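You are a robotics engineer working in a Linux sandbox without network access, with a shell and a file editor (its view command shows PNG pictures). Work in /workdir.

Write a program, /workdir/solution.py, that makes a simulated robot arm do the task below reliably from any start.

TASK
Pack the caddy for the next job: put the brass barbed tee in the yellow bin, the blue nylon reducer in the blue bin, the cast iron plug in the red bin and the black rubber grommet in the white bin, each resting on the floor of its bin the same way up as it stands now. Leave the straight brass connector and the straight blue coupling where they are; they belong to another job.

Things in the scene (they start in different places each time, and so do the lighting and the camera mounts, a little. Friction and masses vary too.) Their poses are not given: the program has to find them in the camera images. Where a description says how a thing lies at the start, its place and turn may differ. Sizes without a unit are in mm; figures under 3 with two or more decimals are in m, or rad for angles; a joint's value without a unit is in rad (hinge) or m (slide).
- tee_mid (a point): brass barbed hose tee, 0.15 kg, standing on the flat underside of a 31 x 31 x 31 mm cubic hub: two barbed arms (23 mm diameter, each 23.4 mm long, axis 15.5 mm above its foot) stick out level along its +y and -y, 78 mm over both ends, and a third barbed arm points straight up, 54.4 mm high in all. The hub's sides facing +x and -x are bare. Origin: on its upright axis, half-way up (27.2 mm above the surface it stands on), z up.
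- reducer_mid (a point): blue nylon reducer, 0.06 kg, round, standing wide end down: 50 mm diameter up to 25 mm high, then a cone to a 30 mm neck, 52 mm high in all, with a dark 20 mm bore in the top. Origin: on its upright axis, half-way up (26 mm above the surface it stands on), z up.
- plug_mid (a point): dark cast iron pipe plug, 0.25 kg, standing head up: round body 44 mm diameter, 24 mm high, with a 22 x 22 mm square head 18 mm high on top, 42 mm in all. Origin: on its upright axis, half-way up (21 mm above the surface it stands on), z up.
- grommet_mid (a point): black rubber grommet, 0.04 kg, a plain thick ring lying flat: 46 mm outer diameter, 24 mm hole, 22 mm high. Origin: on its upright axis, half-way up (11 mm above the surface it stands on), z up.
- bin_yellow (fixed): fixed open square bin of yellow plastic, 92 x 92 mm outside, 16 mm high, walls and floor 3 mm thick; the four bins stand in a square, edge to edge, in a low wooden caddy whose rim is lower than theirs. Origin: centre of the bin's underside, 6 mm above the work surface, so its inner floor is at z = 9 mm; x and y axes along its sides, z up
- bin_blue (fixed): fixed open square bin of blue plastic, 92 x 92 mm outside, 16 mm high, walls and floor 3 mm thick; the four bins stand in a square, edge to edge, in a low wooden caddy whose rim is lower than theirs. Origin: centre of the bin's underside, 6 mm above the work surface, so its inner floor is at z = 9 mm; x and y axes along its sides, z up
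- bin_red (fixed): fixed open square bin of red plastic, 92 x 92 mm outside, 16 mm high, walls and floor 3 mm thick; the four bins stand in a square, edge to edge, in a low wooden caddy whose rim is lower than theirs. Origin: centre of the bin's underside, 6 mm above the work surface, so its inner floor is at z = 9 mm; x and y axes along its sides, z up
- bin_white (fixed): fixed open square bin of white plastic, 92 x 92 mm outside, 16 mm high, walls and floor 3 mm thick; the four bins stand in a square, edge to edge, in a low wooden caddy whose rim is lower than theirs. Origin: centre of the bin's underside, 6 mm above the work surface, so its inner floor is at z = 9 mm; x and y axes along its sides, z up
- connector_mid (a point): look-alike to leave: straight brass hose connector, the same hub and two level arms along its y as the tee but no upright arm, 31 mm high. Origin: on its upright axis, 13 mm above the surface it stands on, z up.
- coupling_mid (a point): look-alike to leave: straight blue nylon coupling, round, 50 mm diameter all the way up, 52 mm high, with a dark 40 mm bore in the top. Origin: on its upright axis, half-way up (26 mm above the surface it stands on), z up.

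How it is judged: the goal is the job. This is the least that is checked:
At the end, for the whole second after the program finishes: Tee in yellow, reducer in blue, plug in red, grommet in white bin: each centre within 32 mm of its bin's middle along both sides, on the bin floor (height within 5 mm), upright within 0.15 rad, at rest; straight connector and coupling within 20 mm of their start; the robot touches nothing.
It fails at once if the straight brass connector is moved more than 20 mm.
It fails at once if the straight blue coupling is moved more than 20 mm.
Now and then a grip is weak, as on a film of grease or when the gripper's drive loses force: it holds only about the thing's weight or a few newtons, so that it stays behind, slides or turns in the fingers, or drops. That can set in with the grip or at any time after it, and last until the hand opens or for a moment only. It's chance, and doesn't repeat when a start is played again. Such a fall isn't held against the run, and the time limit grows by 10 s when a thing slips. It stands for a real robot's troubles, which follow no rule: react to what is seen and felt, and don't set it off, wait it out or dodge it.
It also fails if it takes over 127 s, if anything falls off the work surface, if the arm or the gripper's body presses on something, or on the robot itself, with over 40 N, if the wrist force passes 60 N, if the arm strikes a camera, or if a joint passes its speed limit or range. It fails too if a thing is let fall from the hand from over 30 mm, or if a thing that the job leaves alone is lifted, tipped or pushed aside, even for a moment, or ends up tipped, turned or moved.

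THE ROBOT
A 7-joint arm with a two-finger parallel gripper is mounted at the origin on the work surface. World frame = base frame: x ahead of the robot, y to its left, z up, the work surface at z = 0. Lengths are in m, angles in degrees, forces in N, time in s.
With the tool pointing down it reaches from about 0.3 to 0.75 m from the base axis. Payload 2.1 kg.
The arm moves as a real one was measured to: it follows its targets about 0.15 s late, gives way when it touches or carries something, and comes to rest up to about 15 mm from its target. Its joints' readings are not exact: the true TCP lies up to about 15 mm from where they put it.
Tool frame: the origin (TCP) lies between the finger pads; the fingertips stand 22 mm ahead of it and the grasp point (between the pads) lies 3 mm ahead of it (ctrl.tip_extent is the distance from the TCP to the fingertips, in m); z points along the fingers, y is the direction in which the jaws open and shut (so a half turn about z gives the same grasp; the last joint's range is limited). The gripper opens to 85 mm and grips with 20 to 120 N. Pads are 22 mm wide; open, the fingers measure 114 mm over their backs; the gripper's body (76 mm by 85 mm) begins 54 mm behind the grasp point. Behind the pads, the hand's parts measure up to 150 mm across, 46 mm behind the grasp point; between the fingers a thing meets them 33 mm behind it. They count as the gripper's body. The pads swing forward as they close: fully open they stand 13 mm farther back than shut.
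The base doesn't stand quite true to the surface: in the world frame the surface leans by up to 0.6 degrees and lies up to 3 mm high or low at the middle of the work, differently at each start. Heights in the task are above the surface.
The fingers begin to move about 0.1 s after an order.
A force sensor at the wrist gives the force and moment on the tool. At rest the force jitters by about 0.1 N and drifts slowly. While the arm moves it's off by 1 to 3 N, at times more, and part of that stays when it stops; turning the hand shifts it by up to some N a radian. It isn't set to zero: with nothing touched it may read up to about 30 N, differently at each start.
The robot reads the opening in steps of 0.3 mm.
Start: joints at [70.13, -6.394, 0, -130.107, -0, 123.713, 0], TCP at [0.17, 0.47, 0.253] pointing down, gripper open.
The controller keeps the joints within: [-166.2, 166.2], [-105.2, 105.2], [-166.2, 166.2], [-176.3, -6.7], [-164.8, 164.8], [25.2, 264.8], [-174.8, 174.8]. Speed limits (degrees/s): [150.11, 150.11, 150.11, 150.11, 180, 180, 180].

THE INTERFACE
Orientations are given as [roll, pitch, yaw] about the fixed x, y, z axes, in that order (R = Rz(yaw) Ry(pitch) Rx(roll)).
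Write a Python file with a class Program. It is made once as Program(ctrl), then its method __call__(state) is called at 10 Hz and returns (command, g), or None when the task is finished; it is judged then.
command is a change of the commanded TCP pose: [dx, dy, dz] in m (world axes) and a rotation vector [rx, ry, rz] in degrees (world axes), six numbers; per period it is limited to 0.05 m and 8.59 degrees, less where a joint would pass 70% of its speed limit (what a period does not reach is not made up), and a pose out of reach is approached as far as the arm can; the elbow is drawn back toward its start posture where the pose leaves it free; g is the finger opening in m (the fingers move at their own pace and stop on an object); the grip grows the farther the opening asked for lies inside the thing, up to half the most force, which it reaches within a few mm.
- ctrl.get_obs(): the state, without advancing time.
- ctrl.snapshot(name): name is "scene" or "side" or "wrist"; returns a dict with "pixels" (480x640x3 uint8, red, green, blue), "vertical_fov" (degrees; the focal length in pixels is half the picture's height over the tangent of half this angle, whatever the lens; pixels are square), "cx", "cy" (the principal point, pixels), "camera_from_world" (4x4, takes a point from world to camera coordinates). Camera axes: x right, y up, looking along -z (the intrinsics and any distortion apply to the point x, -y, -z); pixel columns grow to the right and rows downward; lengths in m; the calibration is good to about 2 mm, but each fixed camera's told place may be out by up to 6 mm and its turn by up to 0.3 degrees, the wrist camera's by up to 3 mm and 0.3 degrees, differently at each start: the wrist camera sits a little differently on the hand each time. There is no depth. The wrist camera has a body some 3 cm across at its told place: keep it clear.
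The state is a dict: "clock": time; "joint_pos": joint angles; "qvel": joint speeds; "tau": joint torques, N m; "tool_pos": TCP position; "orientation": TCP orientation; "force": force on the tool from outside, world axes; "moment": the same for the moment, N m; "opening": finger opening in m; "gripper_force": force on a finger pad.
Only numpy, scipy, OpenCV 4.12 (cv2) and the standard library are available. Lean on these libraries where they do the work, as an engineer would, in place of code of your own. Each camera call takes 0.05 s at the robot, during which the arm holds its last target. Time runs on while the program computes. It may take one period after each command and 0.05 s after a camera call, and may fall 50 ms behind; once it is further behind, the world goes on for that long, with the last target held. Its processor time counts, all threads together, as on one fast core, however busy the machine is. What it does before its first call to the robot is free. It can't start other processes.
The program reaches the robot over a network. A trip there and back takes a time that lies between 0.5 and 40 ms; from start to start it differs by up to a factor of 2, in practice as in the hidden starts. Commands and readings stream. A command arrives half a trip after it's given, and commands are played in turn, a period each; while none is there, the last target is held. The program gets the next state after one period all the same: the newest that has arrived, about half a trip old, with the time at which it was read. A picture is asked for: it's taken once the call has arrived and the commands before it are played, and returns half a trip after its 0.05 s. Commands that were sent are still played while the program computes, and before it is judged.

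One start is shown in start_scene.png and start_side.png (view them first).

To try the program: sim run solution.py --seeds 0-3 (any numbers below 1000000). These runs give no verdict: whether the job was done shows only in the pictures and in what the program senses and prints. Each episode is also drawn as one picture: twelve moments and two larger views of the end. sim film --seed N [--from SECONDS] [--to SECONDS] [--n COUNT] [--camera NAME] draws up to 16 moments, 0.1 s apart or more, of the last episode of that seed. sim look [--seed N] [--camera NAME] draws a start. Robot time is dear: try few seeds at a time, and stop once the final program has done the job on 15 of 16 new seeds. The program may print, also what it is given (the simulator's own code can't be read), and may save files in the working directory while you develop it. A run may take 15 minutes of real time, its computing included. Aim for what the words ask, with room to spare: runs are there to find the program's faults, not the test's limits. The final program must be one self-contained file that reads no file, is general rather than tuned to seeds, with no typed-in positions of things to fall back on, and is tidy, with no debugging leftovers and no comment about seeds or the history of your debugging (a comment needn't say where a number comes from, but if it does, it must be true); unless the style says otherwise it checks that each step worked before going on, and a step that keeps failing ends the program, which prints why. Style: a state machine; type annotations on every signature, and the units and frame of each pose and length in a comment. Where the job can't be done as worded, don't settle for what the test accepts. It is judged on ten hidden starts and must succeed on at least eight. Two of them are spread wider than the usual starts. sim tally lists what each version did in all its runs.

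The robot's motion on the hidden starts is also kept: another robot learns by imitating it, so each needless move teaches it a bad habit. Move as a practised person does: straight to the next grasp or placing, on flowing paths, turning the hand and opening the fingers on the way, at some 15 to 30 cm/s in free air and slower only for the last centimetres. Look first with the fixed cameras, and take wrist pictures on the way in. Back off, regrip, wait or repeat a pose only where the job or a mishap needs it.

View /workdir/start_scene.png

View /workdir/start_side.png

```bash
cd /workdir; ls -la; sim --help; sim run --help; sim look --help; sim film --help; nproc; python3 -V
```

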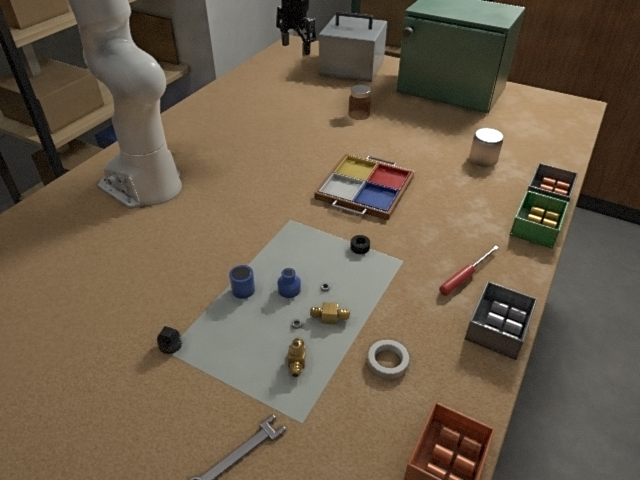

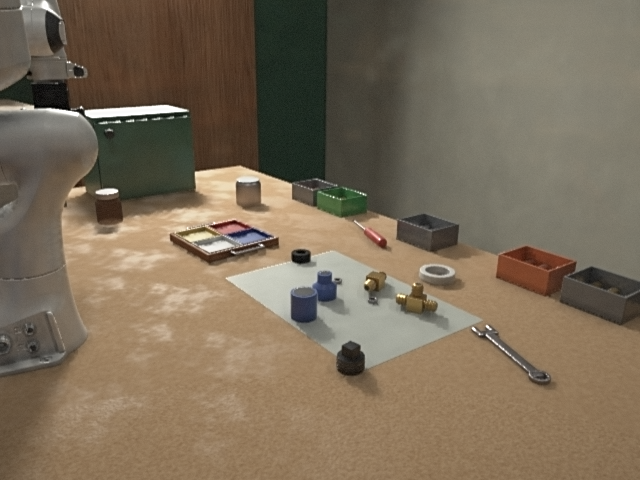

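```text
total 816
drwxr-xr-x  3 agent agent   4096 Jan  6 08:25 .
drwxr-xr-x 23 root  root    4096 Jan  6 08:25 ..
drwxr-xr-x  2 agent agent   4096 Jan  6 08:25 pics
-rw-r--r--  1 agent agent 426630 Jan  1  1970 start_scene.png
-rw-r--r--  1 agent agent 390976 Jan  1  1970 start_side.png
usage: sim [-h] {run,look,film,tally} ...

positional arguments:
  {run,look,film,tally}

options:
  -h, --help            show this help message and exit
usage: sim run [-h] [--seeds SEEDS] [--film] program

positional arguments:
  program

options:
  -h, --help     show this help message and exit
  --seeds SEEDS
  --film
usage: sim look [-h] [--seed SEED] [--camera CAMERA]

options:
  -h, --help       show this help message and exit
  --seed SEED
  --camera CAMERA
usage: sim film [-h] [--seed SEED] [--from START] [--to STOP] [--n N]
                [--camera CAMERA]

options:
  -h, --help       show this help message and exit
  --seed SEED
  --from START
  --to STOP
  --n N
  --camera CAMERA
4
Python 3.13.15
```

```bash
cd /workdir; sim look --seed 1; sim look --seed 1 --camera wrist; ls -la pics; sim tally; python3 -c "import cv2,scipy,numpy;print(cv2.__version__,scipy.__version__,numpy.__version__)"; pip list 2>/dev/null
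```

```text
picture: /workdir/pics/look_1.png
picture: /workdir/pics/look_2.png
total 824
drwxr-xr-x 2 agent agent   4096 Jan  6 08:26 .
drwxr-xr-x 3 agent agent   4096 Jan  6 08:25 ..
-rw-r--r-- 1 agent agent 412858 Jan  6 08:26 look_1.png
-rw-r--r-- 1 agent agent 418704 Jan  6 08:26 look_2.png
no runs yet
4.12.0 1.16.1 2.3.5
```

```bash
cd /workdir; mkdir -p dev data; cat > dev/grab.py <<'E'
import numpy as np, pickle, time, os
class Program:
    def __init__(s, ctrl):
        s.c=ctrl
        d={n:ctrl.snapshot(n) for n in ("scene","side","wrist")}
        d['obs']=ctrl.get_obs()
        n=len([f for f in os.listdir('/workdir/data') if f.startswith('start')])
        pickle.dump(d,open('/workdir/data/start%03d.pkl'%n,'wb'))
        np.set_printoptions(precision=4,suppress=True)
        if n==0:
            print(d['obs'], ctrl.tip_extent, [a for a in dir(ctrl) if not a.startswith('_')])
            for k in ("scene","side","wrist"):
                print({a:b for a,b in d[k].items() if a!='pixels'})
    def __call__(s,st):
        return None
E
time sim run dev/grab.py --seeds 0; ls data
```

View /workdir/pics/look_1.png

View /workdir/pics/look_2.png

```text
seed 0: ran (1.52 s)
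  peaks (forces smoothed over 0.04 s; joint_speed as a share of its limit): {'wrist_N': 0.05, 'joint_speed': 0.0}
  printed:
    {'clock': 0.2167, 'joint_pos': array([  70.1301,   -6.0893,    0.0005, -130.0685,    0.    ,  123.7218,
              0.0002]), 'qvel': array([ 0.0237,  0.054 ,  0.0152, -0.0142, -0.0026,  0.0025,  0.0178]), 'tau': array([ -0.083 , -28.1703,  -0.0766,  23.4397,   0.6967,   2.5164,
            -0.0941]), 'tool_pos': array([0.1699, 0.4701, 0.251 ]), 'orientation': array([180.    ,   0.2575,  70.1304]), 'force': array([ 2.5037,  4.8955, -8.0684]), 'moment': array([ 0.1253, -0.1548, -0.047 ]), 'gripper_force': 0.0, 'opening': 0.085428} 0.022 ['PlanningError', 'get_obs', 'snapshot', 'tip_extent']
    {'vertical_fov': 49.23517633544892, 'cx': 318.5724844476465, 'cy': 235.51405261598742, 'camera_from_world': array([[ 0.8871,  0.4616,  0.0026, -0.4504],
           [-0.3187,  0.6084,  0.7268,  0.1358],
           [ 0.3339, -0.6456,  0.6868, -1.3725],
           [ 0.    ,  0.    ,  0.    ,  1.    ]])}
    {'vertical_fov': 46.94206072966844, 'cx': 305.44307331734655, 'cy': 244.21754183341525, 'camera_from_world': array([[ 0.8166, -0.5771,  0.0053, -0.449 ],
           [ 0.1978,  0.2885,  0.9368, -0.1462],
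           [-0.5422, -0.764 ,  0.3497, -0.9475],
           [ 0.    ,  0.    ,  0.    ,  1.    ]])}
    {'vertical_fov': 64.27402562433377, 'cx': 319.5606933932423, 'cy': 238.50535800612076, 'camera_from_world': array([[-0.9402,  0.3405,  0.0006, -0.0051],
           [-0.3245, -0.8956, -0.3042,  0.5132],
           [-0.1031, -0.2862,  0.9526, -0.2264],
           [ 0.    ,  0.    ,  0.    ,  1.    ]])}
1 run
start000.pkl

real	0m8.911s
user	0m0.046s
sys	0m0.012s
```

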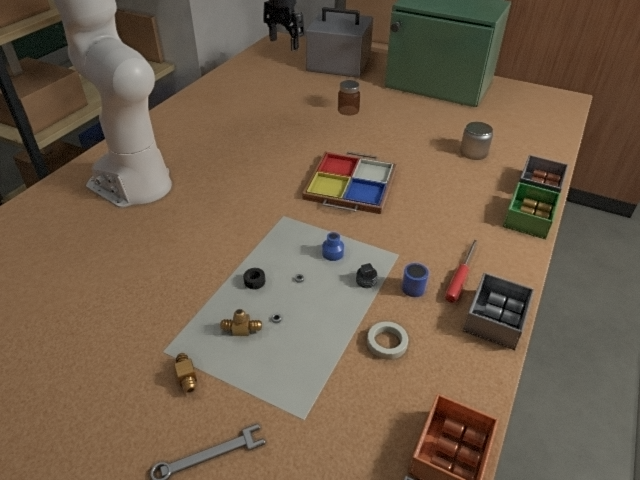

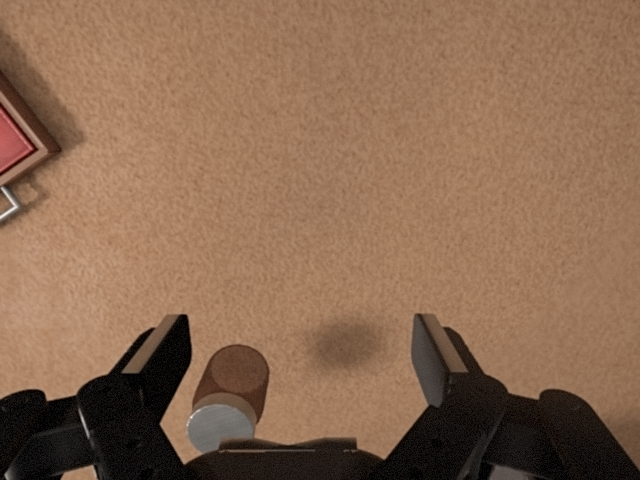

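```bash
cd /workdir; time sim run dev/grab.py --seeds 1-15 | tail -5; cat > dev/mont.py <<'E'
import pickle,glob,cv2,numpy as np
fs=sorted(glob.glob('data/start*.pkl'))
for cam in ('scene','side'):
  for k in range(0,len(fs),8):
    ims=[pickle.load(open(f,'rb'))[cam]['pixels'][...,::-1] for f in fs[k:k+8]]
    while len(ims)<9: ims.append(np.zeros_like(ims[0]))
    cv2.imwrite(f'pics/m_{cam}{k//8}.png',np.vstack([np.hstack(ims[i:i+3]) for i in (0,3,6)]))
np.set_printoptions(precision=4,suppress=True,linewidth=200)
for f in fs:
    d=pickle.load(open(f,'rb'))
    from scipy.spatial.transform import Rotation as R
    o=d['obs'];T=np.eye(4);T[:3,:3]=R.from_euler('xyz',o['orientation'],degrees=True).as_matrix();T[:3,3]=o['tool_pos']
    W=np.linalg.inv(T)@np.linalg.inv(d['wrist']['camera_from_world'])
    print(f,[np.linalg.inv(d[c]['camera_from_world'])[:3,3] for c in ('scene','side')],W[:3,3],R.from_matrix(W[:3,:3]).as_euler('xyz',degrees=True),d['wrist']['vertical_fov'],o['tool_pos'])
E
python3 dev/mont.py
```

```text
seed 14: ran (1.51 s)
  peaks (forces smoothed over 0.04 s; joint_speed as a share of its limit): {'wrist_N': 0.04, 'joint_speed': 0.0}
seed 15: ran (1.51 s)
  peaks (forces smoothed over 0.04 s; joint_speed as a share of its limit): {'wrist_N': 0.05, 'joint_speed': 0.0}
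15 run
data/start000.pkl [array([ 0.9011, -0.7608,  0.8451]), array([-0.1182, -0.9408,  0.4707])] [-0.0805 -0.0046 -0.1205] [162.0309   0.0332 -89.9633] 64.27402562433377 [0.1699 0.4701 0.251 ]
data/start001.pkl [array([ 0.9104, -0.7771,  0.8053]), array([-0.1146, -0.9236,  0.4931])] [-0.0805 -0.0046 -0.1205] [162.0308   0.0332 -89.9633] 64.27402562433377 [0.1699 0.4701 0.251 ]
data/start002.pkl [array([ 0.9112, -0.7678,  0.8331]), array([-0.1433, -0.9157,  0.4623])] [-0.0805 -0.0046 -0.1205] [162.0311   0.0333 -89.963 ] 64.27402562433377 [0.1699 0.4701 0.251 ]
data/start003.pkl [array([ 0.9188, -0.7557,  0.8274]), array([-0.1233, -0.9234,  0.5012])] [-0.0805 -0.0046 -0.1205] [162.0305   0.0335 -89.9633] 64.27402562433377 [0.1699 0.4701 0.251 ]
data/start004.pkl [array([ 0.9219, -0.7388,  0.8352]), array([-0.1001, -0.9501,  0.5103])] [-0.0805 -0.0046 -0.1205] [162.031    0.0334 -89.9632] 64.27402562433377 [0.1699 0.4701 0.251 ]
data/start005.pkl [array([ 0.9074, -0.7754,  0.8251]), array([-0.1356, -0.9314,  0.4843])] [-0.0805 -0.0046 -0.1205] [162.031    0.0332 -89.9635] 64.27402562433377 [0.1699 0.4701 0.251 ]
data/start006.pkl [array([ 0.9086, -0.7634,  0.8375]), array([-0.1146, -0.9385,  0.4917])] [-0.0805 -0.0046 -0.1205] [162.0311   0.0333 -89.9631] 64.27402562433377 [0.1699 0.4701 0.251 ]
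data/start007.pkl [array([ 0.8914, -0.7798,  0.8046]), array([-0.139 , -0.9464,  0.4843])] [-0.0805 -0.0046 -0.1205] [162.0307   0.0334 -89.9631] 64.27402562433377 [0.1699 0.4701 0.251 ]
data/start008.pkl [array([ 0.937 , -0.7562,  0.8062]), array([-0.1019, -0.9361,  0.5144])] [-0.0805 -0.0046 -0.1205] [162.0308   0.0334 -89.9636] 64.27402562433377 [0.1699 0.4701 0.251 ]
data/start009.pkl [array([ 0.914 , -0.7461,  0.8186]), array([-0.1018, -0.9199,  0.5024])] [-0.0805 -0.0046 -0.1205] [162.0306   0.0335 -89.9629] 64.27402562433377 [0.1699 0.4701 0.251 ]
data/start010.pkl [array([ 0.9097, -0.7543,  0.8269]), array([-0.0977, -0.9213,  0.5144])] [-0.0805 -0.0046 -0.1205] [162.0305   0.0331 -89.9635] 64.27402562433377 [0.1699 0.4701 0.251 ]
data/start011.pkl [array([ 0.8924, -0.737 ,  0.8328]), array([-0.1135, -0.9386,  0.5135])] [-0.0805 -0.0046 -0.1205] [162.0309   0.0333 -89.9633] 64.27402562433377 [0.1699 0.4701 0.251 ]
data/start012.pkl [array([ 0.9019, -0.7463,  0.8497]), array([-0.1386, -0.9169,  0.5068])] [-0.0805 -0.0046 -0.1205] [162.0306   0.0333 -89.9634] 64.27402562433377 [0.1699 0.4701 0.251 ]
data/start013.pkl [array([ 0.9159, -0.7633,  0.8304]), array([-0.1293, -0.9395,  0.4915])] [-0.0805 -0.0046 -0.1205] [162.0309   0.0334 -89.9634] 64.27402562433377 [0.1699 0.4701 0.251 ]
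data/start014.pkl [array([ 0.9299, -0.7573,  0.8318]), array([-0.1288, -0.9331,  0.505 ])] [-0.0805 -0.0046 -0.1205] [162.0301   0.0332 -89.9633] 64.27402562433377 [0.1699 0.4701 0.251 ]
data/start015.pkl [array([ 0.9014, -0.787 ,  0.8105]), array([-0.1243, -0.9304,  0.4926])] [-0.0805 -0.0046 -0.1205] [162.0305   0.0332 -89.963 ] 64.27402562433377 [0.1699 0.4701 0.251 ]

real	0m40.736s
user	0m0.044s
sys	0m0.020s
```

View /workdir/pics/m_scene0.png

View /workdir/pics/m_scene1.png

View /workdir/pics/m_side0.png

View /workdir/pics/m_side1.png

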